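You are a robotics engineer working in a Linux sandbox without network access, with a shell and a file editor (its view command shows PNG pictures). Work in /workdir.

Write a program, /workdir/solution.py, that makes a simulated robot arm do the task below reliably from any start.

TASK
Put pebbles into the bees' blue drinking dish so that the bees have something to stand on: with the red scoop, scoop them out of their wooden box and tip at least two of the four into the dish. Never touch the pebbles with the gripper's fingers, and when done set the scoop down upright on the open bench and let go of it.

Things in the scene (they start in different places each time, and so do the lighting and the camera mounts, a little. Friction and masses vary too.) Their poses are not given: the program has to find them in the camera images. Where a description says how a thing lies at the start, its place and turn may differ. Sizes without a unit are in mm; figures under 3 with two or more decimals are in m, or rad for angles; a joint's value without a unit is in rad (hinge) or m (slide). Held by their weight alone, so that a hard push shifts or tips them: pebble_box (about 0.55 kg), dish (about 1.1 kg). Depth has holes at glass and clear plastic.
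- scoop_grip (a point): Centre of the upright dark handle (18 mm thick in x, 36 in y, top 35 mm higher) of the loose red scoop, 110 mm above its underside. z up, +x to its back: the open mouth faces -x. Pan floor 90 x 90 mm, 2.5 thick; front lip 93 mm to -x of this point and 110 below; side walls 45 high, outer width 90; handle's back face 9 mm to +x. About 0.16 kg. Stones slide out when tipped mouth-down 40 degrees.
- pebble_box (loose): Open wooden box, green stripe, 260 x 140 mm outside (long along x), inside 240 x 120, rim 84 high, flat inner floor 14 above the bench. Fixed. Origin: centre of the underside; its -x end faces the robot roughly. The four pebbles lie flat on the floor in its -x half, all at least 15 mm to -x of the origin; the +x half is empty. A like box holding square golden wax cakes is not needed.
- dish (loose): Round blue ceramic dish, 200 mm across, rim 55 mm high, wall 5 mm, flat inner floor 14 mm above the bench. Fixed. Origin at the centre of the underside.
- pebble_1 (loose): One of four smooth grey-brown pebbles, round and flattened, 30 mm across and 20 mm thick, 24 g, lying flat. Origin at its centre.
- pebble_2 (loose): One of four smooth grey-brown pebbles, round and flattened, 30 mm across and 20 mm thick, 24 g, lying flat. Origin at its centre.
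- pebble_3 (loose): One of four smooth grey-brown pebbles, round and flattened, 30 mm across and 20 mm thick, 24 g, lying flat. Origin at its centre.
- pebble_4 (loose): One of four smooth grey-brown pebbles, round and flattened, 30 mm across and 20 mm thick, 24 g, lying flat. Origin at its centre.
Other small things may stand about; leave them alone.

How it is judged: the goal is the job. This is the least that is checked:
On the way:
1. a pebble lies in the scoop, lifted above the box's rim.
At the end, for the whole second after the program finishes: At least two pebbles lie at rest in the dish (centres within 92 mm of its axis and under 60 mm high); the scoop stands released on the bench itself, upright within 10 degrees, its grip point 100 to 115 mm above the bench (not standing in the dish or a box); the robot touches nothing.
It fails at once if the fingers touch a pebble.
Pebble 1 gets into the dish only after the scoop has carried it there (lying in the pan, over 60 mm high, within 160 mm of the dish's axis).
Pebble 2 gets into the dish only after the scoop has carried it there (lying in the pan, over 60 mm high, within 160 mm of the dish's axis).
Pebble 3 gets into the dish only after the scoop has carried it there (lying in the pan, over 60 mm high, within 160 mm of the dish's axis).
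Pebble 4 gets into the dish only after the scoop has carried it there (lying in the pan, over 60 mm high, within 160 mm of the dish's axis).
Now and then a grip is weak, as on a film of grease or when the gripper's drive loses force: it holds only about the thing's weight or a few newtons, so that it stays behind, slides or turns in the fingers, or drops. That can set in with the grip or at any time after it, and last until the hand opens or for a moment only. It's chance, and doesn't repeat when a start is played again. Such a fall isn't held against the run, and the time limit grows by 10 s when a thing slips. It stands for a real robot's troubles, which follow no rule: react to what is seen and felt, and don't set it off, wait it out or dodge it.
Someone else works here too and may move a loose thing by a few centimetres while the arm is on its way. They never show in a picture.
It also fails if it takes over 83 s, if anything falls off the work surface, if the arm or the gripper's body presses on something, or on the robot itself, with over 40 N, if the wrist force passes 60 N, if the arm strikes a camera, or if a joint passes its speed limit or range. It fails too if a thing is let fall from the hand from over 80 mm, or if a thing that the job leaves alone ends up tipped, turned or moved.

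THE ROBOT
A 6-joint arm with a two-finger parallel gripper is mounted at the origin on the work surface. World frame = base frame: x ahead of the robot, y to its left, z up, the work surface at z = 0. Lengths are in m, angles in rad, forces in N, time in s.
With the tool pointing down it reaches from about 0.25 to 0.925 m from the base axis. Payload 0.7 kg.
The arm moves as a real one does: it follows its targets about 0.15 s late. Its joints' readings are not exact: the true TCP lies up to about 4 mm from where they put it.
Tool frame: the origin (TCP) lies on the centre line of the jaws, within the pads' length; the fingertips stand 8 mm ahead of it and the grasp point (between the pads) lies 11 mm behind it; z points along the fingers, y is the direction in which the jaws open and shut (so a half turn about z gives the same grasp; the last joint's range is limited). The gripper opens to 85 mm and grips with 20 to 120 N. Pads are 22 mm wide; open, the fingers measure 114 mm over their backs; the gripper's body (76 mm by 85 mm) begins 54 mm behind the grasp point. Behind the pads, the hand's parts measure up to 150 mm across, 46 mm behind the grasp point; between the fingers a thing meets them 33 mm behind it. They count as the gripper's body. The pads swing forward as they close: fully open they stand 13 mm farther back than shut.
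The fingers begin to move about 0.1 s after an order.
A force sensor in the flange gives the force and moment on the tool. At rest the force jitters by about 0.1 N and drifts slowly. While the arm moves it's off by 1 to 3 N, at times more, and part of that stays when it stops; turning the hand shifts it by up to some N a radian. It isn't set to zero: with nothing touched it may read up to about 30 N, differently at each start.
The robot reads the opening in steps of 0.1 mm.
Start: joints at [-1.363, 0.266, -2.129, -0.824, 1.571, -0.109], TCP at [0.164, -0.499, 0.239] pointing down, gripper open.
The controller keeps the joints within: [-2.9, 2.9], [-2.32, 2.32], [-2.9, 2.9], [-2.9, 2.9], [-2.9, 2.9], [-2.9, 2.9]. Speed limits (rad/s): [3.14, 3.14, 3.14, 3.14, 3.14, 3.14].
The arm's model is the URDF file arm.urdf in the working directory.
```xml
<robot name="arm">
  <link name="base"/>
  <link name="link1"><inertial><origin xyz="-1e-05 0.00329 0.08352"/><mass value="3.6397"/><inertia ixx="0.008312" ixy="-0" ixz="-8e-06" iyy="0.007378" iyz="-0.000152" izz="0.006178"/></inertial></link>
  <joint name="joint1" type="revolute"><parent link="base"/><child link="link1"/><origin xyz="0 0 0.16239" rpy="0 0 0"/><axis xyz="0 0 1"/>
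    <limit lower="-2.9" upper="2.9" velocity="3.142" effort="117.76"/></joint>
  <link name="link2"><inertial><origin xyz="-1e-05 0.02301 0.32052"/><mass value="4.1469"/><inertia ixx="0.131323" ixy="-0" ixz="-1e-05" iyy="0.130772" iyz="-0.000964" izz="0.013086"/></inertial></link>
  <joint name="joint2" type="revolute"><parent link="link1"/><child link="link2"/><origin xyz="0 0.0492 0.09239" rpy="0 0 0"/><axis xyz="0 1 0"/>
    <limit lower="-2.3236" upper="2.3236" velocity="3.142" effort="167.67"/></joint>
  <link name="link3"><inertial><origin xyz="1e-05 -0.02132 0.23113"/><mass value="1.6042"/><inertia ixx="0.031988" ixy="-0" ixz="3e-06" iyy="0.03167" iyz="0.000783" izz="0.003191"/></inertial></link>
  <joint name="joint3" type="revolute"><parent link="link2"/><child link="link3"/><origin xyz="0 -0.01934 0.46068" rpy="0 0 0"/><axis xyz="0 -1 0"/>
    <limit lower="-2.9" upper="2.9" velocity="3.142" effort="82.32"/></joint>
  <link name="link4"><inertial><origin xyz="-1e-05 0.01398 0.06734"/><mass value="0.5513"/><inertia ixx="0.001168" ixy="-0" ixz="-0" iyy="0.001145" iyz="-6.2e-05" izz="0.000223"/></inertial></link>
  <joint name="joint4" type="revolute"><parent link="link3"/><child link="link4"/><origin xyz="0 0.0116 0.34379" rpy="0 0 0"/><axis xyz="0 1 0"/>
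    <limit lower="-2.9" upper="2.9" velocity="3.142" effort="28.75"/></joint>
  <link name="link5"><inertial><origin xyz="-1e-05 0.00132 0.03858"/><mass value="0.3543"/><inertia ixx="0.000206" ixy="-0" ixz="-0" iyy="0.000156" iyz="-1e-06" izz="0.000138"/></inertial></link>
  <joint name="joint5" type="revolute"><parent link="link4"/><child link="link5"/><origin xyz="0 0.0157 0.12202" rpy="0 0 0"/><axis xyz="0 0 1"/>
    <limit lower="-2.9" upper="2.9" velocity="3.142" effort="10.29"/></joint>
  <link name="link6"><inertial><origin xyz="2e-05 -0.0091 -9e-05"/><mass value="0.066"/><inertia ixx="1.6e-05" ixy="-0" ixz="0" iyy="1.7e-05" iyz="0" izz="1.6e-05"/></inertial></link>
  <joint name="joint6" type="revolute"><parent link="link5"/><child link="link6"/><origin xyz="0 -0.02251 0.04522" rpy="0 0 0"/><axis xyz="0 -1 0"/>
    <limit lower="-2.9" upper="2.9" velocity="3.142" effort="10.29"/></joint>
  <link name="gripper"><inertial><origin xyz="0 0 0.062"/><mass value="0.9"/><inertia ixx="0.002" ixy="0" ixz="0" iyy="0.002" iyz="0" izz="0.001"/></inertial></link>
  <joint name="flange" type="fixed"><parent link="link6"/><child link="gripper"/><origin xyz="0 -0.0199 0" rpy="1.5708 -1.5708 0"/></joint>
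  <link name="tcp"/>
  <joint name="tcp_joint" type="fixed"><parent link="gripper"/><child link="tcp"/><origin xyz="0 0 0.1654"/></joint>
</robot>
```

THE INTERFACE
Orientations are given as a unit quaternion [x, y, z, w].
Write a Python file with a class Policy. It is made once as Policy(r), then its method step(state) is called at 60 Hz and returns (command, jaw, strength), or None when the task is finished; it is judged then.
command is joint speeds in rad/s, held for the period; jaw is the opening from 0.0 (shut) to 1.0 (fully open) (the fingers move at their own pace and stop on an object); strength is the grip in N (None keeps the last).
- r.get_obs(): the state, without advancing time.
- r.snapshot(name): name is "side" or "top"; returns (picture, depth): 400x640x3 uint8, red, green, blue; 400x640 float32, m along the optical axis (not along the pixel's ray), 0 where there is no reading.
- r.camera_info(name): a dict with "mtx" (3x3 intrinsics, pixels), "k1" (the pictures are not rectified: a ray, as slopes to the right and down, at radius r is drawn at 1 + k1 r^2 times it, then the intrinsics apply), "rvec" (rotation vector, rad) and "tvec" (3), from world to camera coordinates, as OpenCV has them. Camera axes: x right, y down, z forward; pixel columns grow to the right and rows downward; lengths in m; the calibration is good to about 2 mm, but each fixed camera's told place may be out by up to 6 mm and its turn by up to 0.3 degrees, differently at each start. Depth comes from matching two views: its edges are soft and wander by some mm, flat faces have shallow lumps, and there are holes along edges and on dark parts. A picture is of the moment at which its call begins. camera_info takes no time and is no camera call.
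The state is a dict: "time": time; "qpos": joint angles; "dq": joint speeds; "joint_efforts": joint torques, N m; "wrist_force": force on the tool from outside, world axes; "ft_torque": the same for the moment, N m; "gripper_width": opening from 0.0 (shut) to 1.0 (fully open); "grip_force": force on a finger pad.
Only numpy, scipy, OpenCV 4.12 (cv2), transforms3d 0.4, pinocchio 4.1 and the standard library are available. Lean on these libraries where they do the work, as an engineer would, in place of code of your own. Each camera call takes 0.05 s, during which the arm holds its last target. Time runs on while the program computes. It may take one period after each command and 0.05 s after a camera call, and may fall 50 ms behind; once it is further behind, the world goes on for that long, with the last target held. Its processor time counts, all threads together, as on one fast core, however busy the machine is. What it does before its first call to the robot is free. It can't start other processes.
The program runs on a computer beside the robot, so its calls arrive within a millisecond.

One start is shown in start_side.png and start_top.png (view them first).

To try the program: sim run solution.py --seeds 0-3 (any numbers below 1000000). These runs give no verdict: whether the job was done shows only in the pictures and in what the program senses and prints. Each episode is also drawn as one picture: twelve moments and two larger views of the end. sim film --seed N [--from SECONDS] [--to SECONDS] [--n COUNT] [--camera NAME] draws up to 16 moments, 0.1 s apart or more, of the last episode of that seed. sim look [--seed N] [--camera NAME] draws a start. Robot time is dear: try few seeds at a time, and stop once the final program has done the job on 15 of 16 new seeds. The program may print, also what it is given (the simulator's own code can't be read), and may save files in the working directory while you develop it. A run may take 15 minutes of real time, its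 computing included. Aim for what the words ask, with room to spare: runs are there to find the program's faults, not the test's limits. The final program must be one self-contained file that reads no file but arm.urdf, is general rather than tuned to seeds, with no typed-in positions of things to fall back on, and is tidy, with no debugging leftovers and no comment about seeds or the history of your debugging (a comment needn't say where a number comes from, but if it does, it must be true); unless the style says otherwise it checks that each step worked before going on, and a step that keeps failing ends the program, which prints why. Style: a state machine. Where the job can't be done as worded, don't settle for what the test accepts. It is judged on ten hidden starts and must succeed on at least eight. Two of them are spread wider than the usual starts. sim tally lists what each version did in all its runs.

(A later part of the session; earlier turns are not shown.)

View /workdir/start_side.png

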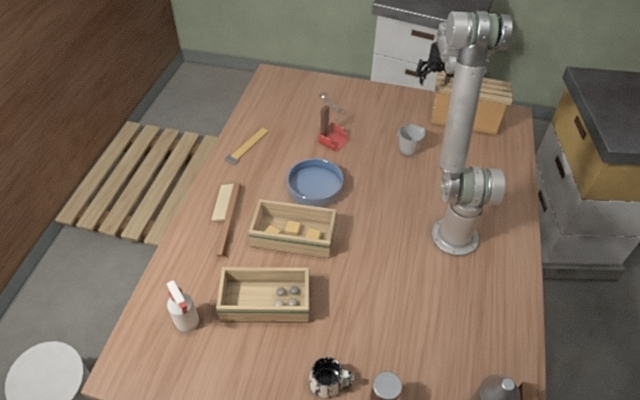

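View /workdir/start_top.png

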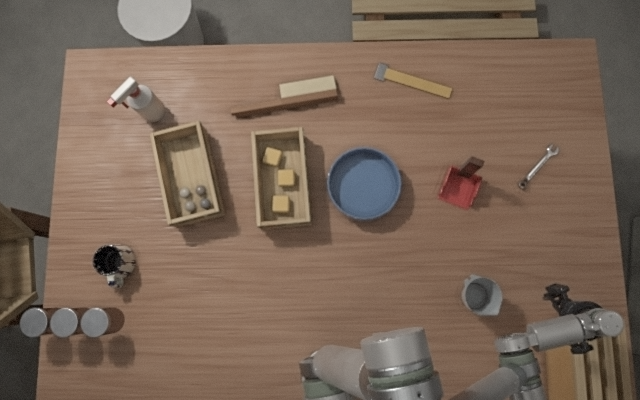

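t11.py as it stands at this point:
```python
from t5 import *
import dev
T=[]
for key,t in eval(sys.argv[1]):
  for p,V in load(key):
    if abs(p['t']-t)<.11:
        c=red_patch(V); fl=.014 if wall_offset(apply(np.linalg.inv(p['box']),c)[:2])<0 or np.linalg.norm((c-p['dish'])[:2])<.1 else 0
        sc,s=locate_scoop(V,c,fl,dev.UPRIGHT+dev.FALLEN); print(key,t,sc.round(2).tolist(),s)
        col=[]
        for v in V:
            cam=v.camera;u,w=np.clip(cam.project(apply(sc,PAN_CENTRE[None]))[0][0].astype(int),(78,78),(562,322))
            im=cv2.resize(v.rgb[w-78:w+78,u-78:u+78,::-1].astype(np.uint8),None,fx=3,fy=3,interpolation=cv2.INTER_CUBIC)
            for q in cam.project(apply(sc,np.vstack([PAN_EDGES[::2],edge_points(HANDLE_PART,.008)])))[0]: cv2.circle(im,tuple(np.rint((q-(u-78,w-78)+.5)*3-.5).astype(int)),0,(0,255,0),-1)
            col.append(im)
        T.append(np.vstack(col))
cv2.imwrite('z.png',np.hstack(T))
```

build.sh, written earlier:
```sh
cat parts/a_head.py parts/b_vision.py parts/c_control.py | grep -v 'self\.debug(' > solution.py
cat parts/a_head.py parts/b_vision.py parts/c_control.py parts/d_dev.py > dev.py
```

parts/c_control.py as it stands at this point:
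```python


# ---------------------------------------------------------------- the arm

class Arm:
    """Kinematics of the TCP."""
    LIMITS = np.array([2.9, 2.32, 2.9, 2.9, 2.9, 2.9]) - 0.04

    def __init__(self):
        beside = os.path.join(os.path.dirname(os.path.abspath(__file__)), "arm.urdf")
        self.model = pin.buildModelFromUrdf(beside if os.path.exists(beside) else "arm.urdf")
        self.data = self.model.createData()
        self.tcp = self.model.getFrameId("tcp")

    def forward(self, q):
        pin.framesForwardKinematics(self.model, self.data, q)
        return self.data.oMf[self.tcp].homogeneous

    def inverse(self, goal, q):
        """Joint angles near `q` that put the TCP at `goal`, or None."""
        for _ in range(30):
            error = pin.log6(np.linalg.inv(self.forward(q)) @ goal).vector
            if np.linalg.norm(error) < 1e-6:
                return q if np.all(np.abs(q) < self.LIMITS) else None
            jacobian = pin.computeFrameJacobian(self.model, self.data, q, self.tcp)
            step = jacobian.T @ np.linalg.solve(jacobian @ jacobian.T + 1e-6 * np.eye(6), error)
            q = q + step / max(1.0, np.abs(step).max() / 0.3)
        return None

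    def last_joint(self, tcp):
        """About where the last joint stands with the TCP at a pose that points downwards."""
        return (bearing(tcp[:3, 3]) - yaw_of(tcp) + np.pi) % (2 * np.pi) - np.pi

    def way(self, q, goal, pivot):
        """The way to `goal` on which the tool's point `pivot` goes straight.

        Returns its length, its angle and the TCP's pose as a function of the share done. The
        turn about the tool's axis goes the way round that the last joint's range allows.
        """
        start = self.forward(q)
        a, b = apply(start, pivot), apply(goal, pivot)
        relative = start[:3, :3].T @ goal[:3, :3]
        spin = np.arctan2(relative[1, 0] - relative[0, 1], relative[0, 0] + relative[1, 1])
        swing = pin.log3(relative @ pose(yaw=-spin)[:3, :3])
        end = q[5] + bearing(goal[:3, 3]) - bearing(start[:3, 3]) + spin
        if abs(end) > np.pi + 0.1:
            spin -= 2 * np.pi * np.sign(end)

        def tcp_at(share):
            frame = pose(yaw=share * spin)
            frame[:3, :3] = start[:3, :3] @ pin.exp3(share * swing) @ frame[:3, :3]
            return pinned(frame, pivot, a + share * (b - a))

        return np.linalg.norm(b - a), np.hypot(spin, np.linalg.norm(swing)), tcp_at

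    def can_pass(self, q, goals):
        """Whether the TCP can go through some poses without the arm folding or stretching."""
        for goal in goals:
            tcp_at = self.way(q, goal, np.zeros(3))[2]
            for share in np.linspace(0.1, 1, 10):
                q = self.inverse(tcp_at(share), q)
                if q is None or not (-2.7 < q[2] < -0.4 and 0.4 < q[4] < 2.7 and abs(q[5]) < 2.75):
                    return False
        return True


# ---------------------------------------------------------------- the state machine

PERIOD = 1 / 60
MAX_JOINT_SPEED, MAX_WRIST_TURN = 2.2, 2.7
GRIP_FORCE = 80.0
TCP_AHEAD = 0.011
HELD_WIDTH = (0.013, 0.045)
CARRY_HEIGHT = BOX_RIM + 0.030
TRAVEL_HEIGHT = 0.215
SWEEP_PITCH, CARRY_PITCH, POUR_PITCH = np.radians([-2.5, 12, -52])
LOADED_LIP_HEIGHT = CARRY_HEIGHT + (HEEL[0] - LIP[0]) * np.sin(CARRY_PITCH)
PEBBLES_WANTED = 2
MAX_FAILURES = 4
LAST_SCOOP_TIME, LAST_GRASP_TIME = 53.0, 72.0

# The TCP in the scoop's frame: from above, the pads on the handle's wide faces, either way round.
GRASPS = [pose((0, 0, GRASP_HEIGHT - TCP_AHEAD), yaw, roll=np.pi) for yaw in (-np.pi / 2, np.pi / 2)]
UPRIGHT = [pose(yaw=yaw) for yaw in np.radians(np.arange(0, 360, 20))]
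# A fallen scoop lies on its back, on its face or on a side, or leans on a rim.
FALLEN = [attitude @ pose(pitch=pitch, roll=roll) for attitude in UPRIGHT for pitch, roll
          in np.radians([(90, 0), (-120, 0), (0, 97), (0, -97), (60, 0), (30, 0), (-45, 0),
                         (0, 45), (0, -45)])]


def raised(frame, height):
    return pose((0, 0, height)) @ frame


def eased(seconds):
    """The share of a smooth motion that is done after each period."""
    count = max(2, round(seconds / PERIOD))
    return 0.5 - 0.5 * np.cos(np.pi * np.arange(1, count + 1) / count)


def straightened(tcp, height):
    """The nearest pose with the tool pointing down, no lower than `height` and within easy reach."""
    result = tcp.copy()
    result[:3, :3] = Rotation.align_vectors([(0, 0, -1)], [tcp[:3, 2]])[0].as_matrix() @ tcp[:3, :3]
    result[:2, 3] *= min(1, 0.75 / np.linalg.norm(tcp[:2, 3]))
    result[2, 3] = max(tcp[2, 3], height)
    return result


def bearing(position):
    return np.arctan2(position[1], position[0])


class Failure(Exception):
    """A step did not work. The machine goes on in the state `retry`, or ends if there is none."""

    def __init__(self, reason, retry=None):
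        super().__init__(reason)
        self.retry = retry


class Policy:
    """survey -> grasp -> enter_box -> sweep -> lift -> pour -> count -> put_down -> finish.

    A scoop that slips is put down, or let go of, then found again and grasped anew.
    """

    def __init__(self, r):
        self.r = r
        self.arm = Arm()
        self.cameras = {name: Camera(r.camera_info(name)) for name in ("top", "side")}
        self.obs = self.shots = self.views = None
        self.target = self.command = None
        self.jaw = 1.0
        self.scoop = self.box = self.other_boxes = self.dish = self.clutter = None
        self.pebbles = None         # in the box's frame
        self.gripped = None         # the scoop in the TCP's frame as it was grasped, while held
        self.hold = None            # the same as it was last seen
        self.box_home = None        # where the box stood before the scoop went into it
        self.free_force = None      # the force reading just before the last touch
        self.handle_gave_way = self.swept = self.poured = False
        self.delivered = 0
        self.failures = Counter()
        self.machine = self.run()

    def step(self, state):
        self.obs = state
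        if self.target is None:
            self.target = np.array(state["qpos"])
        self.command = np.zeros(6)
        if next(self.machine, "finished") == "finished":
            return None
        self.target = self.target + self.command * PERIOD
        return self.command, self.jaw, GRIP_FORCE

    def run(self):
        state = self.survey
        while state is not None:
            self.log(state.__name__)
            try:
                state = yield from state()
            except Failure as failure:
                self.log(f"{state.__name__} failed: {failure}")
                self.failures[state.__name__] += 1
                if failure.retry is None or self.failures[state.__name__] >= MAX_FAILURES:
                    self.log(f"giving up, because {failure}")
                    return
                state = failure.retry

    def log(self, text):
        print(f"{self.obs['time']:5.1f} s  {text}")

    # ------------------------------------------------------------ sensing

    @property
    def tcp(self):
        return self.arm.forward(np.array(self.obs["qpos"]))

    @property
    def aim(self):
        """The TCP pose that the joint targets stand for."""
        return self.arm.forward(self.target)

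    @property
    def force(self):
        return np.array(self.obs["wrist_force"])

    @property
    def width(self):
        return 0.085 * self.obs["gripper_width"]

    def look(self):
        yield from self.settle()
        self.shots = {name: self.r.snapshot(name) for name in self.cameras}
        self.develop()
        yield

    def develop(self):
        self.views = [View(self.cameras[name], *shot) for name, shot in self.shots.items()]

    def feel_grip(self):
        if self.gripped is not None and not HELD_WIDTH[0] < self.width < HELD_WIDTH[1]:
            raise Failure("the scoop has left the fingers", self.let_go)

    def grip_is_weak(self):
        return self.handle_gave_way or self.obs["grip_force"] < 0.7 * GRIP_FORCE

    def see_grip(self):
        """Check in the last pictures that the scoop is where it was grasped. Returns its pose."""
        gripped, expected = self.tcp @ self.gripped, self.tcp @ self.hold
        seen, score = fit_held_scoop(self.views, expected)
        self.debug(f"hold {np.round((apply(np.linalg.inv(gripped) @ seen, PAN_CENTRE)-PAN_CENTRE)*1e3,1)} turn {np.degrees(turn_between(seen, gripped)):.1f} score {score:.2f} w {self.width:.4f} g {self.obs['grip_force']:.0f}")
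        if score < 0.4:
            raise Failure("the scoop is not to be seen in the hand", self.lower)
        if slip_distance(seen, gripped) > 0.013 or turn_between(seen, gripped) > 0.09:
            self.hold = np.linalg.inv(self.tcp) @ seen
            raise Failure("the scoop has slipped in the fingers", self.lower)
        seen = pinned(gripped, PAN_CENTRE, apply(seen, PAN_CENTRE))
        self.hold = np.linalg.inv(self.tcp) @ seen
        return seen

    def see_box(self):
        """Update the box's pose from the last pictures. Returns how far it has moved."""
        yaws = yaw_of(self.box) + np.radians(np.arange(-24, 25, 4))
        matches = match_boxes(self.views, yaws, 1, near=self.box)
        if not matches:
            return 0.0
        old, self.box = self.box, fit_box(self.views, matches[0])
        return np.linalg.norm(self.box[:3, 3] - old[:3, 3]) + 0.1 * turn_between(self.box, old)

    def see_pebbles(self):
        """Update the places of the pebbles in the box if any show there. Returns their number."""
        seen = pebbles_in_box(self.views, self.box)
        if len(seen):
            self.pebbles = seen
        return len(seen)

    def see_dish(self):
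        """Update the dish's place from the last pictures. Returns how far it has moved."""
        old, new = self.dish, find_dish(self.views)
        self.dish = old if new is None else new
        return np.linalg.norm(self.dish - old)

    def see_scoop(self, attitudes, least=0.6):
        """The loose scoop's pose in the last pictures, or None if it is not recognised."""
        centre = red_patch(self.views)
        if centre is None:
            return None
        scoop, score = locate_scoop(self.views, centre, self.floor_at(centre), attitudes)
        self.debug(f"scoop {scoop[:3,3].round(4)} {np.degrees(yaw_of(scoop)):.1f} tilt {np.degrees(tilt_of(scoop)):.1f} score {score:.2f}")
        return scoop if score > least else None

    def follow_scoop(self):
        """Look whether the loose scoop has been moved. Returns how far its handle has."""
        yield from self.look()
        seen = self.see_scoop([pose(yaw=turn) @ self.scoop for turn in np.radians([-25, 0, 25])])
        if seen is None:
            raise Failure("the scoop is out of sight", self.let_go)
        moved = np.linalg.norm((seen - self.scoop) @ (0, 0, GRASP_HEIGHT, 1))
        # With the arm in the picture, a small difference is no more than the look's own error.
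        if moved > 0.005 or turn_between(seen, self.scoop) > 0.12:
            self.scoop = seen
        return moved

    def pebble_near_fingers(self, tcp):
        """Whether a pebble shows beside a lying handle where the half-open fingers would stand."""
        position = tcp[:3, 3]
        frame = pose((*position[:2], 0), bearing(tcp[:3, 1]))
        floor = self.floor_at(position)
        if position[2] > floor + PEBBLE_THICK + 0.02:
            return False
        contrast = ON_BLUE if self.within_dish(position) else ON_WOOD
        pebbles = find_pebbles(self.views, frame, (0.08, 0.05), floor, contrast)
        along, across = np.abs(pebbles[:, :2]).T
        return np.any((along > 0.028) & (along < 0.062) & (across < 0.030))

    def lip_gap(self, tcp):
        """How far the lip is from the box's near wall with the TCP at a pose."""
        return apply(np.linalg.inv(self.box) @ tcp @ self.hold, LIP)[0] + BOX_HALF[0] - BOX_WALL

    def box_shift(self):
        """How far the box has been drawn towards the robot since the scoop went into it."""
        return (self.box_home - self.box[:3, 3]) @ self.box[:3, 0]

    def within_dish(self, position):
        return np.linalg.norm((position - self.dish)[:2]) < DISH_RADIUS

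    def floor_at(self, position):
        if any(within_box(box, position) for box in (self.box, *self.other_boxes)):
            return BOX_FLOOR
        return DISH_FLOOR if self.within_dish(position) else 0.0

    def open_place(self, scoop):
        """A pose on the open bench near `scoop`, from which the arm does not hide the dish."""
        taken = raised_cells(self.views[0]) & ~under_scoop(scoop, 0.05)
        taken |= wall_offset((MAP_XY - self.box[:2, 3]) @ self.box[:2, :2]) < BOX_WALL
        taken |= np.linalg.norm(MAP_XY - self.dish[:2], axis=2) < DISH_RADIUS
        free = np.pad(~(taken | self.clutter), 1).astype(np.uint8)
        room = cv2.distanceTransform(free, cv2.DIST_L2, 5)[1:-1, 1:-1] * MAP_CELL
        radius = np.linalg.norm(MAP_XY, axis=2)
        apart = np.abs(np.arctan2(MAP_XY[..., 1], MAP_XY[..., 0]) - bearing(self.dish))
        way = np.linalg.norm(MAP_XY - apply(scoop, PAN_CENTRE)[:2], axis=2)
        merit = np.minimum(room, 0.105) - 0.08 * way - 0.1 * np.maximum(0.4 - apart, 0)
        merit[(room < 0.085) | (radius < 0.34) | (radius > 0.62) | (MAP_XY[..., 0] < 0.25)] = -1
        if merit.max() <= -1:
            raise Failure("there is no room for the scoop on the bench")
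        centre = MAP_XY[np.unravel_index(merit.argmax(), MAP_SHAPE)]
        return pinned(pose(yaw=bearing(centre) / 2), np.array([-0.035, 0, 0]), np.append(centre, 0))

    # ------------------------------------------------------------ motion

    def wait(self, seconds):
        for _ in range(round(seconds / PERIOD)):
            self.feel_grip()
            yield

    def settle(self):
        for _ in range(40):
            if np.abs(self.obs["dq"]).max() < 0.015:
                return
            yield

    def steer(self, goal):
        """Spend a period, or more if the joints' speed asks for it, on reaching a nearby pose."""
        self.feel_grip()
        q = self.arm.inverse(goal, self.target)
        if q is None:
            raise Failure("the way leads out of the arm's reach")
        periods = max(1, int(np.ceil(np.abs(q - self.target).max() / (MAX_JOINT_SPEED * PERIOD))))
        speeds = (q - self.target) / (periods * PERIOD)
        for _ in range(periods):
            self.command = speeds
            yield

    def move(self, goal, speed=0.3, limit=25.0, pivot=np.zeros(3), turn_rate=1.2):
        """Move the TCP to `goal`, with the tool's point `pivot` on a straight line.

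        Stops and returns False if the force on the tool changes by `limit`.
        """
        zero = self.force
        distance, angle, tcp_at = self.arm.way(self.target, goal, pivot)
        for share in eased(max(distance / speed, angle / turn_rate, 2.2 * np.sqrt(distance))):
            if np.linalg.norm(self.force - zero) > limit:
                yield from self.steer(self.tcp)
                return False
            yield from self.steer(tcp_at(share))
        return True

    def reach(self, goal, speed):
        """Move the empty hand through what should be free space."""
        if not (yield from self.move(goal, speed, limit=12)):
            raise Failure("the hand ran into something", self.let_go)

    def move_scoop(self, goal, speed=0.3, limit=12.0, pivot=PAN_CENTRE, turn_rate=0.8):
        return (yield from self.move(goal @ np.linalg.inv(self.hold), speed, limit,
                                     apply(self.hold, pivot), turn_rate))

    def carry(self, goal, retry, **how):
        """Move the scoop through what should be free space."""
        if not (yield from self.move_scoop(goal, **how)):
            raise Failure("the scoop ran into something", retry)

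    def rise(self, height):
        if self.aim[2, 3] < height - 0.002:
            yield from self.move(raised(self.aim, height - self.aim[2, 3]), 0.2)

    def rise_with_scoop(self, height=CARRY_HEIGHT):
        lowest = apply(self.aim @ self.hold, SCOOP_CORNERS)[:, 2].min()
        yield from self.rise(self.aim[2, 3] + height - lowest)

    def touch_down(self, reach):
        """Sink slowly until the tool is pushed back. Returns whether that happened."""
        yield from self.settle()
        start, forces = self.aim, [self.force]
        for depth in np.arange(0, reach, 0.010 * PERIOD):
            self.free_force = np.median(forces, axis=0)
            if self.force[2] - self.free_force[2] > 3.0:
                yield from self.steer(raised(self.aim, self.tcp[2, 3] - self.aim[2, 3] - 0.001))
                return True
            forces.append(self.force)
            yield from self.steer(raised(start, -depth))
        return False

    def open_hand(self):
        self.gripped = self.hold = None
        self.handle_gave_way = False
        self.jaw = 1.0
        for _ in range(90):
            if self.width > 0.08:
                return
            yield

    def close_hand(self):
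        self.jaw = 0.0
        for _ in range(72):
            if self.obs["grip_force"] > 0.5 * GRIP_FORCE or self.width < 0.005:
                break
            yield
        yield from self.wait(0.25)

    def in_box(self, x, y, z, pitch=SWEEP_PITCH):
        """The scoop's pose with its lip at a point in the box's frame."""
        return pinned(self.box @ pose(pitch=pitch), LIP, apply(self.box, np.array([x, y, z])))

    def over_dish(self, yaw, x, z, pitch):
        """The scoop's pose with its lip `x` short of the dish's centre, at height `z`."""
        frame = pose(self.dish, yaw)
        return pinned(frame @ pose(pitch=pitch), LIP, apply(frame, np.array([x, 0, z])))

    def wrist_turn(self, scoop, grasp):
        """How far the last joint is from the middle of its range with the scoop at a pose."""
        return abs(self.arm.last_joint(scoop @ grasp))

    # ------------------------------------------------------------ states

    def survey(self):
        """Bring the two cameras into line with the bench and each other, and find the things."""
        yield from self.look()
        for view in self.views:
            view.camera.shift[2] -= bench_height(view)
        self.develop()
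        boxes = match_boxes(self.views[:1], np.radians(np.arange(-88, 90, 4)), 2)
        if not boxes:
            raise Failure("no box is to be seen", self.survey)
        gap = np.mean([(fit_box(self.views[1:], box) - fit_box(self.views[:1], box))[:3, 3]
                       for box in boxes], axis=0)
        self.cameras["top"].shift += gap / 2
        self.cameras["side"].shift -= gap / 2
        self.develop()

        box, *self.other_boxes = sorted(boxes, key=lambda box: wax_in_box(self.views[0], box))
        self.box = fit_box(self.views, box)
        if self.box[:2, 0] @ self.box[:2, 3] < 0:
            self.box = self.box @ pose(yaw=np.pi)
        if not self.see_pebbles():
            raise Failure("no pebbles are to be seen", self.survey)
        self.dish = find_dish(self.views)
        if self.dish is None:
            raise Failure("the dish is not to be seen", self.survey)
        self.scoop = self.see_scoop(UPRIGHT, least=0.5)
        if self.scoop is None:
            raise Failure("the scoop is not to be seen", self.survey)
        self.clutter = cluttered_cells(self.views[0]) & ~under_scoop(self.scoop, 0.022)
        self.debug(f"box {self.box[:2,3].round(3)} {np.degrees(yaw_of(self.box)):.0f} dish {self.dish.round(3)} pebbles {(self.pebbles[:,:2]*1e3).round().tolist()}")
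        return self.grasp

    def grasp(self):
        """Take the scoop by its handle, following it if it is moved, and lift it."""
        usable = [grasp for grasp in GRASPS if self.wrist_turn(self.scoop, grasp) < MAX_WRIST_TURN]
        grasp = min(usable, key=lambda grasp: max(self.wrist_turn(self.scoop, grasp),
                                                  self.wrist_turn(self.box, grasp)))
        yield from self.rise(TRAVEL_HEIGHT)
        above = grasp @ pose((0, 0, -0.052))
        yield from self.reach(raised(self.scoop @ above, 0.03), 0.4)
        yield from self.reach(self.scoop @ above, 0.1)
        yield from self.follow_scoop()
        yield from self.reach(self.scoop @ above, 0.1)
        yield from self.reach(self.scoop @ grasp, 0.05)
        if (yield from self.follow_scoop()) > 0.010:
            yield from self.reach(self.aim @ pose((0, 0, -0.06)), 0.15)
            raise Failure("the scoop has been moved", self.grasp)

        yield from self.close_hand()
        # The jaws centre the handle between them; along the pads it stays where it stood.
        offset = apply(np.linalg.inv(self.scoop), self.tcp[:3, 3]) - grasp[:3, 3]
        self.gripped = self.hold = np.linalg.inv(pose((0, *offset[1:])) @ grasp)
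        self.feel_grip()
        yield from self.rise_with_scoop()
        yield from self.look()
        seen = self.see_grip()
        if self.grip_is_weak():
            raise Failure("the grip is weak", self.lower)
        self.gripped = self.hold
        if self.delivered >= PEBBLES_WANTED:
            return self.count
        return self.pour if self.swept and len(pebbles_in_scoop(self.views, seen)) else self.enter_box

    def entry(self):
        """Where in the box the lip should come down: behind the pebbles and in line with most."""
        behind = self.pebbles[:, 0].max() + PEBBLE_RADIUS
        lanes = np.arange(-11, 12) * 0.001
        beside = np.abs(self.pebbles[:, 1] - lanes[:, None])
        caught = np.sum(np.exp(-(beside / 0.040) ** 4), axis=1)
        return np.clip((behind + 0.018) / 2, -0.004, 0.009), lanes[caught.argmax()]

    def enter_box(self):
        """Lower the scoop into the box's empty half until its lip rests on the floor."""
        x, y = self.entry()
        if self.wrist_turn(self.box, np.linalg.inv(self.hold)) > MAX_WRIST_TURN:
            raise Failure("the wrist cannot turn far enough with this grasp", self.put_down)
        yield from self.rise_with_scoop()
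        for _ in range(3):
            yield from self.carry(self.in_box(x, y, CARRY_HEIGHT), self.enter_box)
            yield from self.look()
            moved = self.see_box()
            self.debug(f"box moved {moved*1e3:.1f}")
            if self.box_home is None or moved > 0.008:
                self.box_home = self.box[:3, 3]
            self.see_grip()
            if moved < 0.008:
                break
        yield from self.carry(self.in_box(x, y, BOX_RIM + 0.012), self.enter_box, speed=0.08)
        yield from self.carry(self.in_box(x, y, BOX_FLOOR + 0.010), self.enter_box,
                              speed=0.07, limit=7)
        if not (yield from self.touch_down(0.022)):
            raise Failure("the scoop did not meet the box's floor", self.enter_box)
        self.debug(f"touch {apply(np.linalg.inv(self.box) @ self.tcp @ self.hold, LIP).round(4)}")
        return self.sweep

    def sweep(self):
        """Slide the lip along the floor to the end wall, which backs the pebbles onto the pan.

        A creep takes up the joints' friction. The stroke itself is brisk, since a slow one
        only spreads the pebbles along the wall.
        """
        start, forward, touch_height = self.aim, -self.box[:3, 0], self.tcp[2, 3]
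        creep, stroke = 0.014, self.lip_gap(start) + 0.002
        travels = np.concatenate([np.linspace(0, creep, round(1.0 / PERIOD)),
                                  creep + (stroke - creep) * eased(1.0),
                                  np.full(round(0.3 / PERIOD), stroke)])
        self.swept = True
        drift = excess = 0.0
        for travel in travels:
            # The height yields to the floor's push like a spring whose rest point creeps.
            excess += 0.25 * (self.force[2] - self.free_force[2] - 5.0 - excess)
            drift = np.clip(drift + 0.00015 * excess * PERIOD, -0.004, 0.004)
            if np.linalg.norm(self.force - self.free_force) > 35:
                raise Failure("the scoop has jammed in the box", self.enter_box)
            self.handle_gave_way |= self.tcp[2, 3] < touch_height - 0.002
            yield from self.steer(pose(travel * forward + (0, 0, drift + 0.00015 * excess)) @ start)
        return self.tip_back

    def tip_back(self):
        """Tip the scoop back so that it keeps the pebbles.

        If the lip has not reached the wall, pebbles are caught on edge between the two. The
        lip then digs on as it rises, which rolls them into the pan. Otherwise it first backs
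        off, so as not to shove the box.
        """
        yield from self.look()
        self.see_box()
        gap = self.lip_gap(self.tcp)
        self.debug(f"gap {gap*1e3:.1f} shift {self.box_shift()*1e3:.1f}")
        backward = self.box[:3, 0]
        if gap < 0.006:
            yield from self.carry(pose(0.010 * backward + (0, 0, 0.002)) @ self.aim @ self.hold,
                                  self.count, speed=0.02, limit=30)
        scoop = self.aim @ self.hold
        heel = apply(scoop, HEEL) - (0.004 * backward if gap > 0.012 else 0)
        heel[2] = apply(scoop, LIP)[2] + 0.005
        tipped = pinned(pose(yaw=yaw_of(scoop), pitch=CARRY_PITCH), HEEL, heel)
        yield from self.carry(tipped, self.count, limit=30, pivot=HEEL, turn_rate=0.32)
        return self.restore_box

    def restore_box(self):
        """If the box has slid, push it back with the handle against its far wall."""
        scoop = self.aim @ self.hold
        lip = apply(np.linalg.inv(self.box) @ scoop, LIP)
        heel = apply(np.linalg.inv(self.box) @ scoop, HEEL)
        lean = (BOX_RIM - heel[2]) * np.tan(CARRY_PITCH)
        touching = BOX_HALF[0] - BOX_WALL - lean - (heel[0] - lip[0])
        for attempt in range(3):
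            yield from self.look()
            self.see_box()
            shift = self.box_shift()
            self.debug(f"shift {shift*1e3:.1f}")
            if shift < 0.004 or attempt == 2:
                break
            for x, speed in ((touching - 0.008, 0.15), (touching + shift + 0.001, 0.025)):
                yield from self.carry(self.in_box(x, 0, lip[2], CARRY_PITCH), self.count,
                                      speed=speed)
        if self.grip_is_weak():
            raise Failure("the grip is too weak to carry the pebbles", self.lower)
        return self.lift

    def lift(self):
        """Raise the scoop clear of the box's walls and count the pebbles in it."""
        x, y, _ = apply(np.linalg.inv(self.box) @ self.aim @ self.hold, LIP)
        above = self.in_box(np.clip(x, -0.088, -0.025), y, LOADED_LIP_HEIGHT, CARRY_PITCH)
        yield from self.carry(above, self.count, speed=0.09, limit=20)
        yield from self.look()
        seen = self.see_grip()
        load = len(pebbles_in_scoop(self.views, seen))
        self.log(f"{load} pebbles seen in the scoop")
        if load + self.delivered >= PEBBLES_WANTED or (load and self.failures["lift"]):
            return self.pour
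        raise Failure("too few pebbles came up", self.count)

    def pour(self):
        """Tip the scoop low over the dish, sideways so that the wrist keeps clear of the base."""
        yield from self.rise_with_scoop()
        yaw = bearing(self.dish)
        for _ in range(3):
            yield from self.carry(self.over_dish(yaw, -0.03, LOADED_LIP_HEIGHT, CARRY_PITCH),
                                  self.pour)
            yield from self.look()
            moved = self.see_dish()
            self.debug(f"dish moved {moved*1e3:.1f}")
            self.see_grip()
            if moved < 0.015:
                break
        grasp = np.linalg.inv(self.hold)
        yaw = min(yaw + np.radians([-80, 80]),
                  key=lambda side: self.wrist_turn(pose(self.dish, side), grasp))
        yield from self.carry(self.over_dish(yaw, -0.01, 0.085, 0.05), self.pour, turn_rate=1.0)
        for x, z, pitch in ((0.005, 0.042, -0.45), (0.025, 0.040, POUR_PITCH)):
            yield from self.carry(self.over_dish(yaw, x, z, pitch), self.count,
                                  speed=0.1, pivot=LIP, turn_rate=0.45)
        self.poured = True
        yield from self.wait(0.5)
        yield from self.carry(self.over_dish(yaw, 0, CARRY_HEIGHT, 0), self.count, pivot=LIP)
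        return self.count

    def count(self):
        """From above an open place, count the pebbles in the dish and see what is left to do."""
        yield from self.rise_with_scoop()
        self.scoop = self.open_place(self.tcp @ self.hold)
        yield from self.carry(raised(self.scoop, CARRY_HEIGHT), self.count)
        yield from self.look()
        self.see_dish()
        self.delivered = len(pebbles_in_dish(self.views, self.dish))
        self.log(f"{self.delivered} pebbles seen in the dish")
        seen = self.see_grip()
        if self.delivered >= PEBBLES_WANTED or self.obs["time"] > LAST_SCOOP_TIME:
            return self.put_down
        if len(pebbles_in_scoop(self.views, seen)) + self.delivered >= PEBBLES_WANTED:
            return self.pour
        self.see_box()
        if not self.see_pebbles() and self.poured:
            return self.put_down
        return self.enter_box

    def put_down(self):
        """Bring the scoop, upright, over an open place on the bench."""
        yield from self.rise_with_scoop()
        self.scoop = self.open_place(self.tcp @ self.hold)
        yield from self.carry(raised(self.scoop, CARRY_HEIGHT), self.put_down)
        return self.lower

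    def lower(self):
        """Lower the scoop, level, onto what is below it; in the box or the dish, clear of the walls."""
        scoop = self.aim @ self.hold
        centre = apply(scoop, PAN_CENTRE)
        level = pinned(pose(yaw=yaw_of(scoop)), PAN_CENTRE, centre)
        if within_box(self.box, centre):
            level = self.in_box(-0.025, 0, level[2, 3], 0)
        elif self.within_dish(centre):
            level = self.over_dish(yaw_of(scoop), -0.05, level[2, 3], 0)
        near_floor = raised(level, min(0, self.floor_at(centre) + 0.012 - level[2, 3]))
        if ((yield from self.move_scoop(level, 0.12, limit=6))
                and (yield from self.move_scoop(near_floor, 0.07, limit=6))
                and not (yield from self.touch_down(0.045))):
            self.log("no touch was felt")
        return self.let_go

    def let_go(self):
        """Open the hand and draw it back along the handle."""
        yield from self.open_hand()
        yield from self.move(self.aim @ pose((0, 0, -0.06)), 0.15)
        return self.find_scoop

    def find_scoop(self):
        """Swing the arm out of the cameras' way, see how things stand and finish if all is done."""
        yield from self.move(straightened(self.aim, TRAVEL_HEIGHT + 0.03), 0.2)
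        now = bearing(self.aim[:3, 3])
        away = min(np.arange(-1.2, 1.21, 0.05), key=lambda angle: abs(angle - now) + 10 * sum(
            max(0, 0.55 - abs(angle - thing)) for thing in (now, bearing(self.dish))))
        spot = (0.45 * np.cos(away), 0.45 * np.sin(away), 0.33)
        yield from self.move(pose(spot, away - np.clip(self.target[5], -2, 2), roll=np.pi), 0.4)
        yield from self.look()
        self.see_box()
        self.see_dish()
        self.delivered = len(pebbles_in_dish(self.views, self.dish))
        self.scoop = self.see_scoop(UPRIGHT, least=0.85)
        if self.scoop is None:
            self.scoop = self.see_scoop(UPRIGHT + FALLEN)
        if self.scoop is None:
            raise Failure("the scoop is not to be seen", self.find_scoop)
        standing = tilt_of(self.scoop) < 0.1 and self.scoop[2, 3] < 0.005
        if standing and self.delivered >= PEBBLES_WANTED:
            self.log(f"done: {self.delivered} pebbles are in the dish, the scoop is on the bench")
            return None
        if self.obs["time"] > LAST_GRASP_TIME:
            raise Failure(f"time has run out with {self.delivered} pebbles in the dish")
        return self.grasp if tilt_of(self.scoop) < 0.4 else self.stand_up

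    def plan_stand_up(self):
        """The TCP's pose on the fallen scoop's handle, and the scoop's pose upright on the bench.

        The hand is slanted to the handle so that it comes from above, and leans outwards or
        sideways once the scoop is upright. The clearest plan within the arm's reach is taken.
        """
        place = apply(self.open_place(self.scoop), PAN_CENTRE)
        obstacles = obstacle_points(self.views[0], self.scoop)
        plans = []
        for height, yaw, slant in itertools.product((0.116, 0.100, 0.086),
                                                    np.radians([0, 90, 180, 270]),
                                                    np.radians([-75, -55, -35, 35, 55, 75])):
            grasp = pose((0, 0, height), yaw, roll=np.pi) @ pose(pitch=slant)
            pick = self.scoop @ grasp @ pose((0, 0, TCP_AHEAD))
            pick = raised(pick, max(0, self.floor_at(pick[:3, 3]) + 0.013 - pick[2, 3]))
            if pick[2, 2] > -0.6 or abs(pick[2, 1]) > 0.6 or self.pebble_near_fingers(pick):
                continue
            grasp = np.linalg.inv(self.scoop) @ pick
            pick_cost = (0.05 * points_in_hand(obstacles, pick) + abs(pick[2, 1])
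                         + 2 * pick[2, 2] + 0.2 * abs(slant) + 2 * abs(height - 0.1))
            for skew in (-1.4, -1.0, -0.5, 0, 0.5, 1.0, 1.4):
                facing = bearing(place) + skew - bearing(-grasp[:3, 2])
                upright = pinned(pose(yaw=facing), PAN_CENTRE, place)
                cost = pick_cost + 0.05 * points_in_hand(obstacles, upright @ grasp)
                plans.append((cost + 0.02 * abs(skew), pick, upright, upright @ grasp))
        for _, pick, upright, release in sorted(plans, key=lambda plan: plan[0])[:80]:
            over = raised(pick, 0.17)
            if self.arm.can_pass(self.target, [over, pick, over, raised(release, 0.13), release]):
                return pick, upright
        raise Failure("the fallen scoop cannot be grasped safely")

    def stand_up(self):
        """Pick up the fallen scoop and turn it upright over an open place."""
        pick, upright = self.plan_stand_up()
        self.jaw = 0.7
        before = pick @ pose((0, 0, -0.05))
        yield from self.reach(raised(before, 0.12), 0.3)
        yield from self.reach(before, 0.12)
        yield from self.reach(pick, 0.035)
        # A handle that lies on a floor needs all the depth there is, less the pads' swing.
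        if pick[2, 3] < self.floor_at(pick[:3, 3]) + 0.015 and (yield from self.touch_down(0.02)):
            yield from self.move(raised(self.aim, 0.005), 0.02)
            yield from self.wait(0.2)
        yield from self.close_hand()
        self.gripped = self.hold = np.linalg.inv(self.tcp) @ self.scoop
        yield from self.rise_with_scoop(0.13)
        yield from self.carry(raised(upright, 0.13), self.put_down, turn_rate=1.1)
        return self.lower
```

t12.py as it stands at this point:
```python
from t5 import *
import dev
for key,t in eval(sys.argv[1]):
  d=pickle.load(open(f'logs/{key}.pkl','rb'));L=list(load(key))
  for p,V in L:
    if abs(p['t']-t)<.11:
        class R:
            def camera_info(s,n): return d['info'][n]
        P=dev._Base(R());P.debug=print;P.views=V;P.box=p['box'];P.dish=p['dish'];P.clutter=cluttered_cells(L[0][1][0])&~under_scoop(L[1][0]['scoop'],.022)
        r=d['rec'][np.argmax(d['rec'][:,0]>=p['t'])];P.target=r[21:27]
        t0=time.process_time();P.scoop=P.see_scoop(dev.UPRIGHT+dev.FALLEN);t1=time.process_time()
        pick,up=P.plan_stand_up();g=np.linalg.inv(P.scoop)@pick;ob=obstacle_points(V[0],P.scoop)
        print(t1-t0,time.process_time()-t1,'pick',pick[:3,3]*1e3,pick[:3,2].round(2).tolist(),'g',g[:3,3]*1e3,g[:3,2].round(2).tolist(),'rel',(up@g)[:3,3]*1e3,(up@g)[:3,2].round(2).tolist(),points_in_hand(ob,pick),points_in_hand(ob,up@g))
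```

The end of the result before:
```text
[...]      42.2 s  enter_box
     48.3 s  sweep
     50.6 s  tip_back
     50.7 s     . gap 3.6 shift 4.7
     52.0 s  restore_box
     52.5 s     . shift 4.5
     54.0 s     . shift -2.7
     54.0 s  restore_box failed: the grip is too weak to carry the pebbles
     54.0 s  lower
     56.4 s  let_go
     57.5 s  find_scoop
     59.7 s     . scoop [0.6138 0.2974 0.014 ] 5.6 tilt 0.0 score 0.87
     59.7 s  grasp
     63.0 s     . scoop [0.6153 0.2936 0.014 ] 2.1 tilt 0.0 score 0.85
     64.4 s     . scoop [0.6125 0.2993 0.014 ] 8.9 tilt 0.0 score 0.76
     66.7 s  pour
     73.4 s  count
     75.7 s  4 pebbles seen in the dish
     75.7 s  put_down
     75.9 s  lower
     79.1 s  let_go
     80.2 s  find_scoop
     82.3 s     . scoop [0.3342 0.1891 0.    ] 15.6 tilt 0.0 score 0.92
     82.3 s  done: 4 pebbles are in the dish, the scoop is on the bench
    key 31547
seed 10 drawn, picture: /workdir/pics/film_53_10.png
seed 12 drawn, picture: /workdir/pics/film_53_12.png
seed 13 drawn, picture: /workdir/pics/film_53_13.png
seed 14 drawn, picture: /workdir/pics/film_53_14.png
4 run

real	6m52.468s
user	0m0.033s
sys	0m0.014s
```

```bash
cd /workdir; python show.py 31547 31 56; sed -i 's/np.radians(\[-75, -55, -35, 35, 55, 75\])/np.radians([-90, -75, -55, -35, 35, 55, 75, 90])/; s/key=lambda plan: plan\[0\])\[:80\]/key=lambda plan: plan[0])[:150]/' parts/c_control.py; sh build.sh; sed -i 's/P.debug=print;/P.debug=print;P.other_boxes=[];/' t12.py; python t11.py "[('18871',31.5)]"; python t12.py "[('18871',31.5),('31547',11.3)]"
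```

View /workdir/p.png

View /workdir/z.png

```text
18871 31.5 [[-0.05, 0.99, -0.09, 0.34], [0.5, 0.1, 0.86, -0.13], [0.87, 0.0, -0.5, 0.09], [0.0, 0.0, 0.0, 1.0]] 0.8871487793643482
scoop [ 0.3 -0.1  0.1] 95.9 tilt 120.0 score 0.89
Traceback (most recent call last):
  File "/workdir/t12.py", line 12, in <module>
    pick,up=P.plan_stand_up();g=np.linalg.inv(P.scoop)@pick;ob=obstacle_points(V[0],P.scoop)
            ~~~~~~~~~~~~~~~^^
  File "/workdir/dev.py", line 1278, in plan_stand_up
    raise Failure("the fallen scoop cannot be grasped safely")
dev.Failure: the fallen scoop cannot be grasped safely
```

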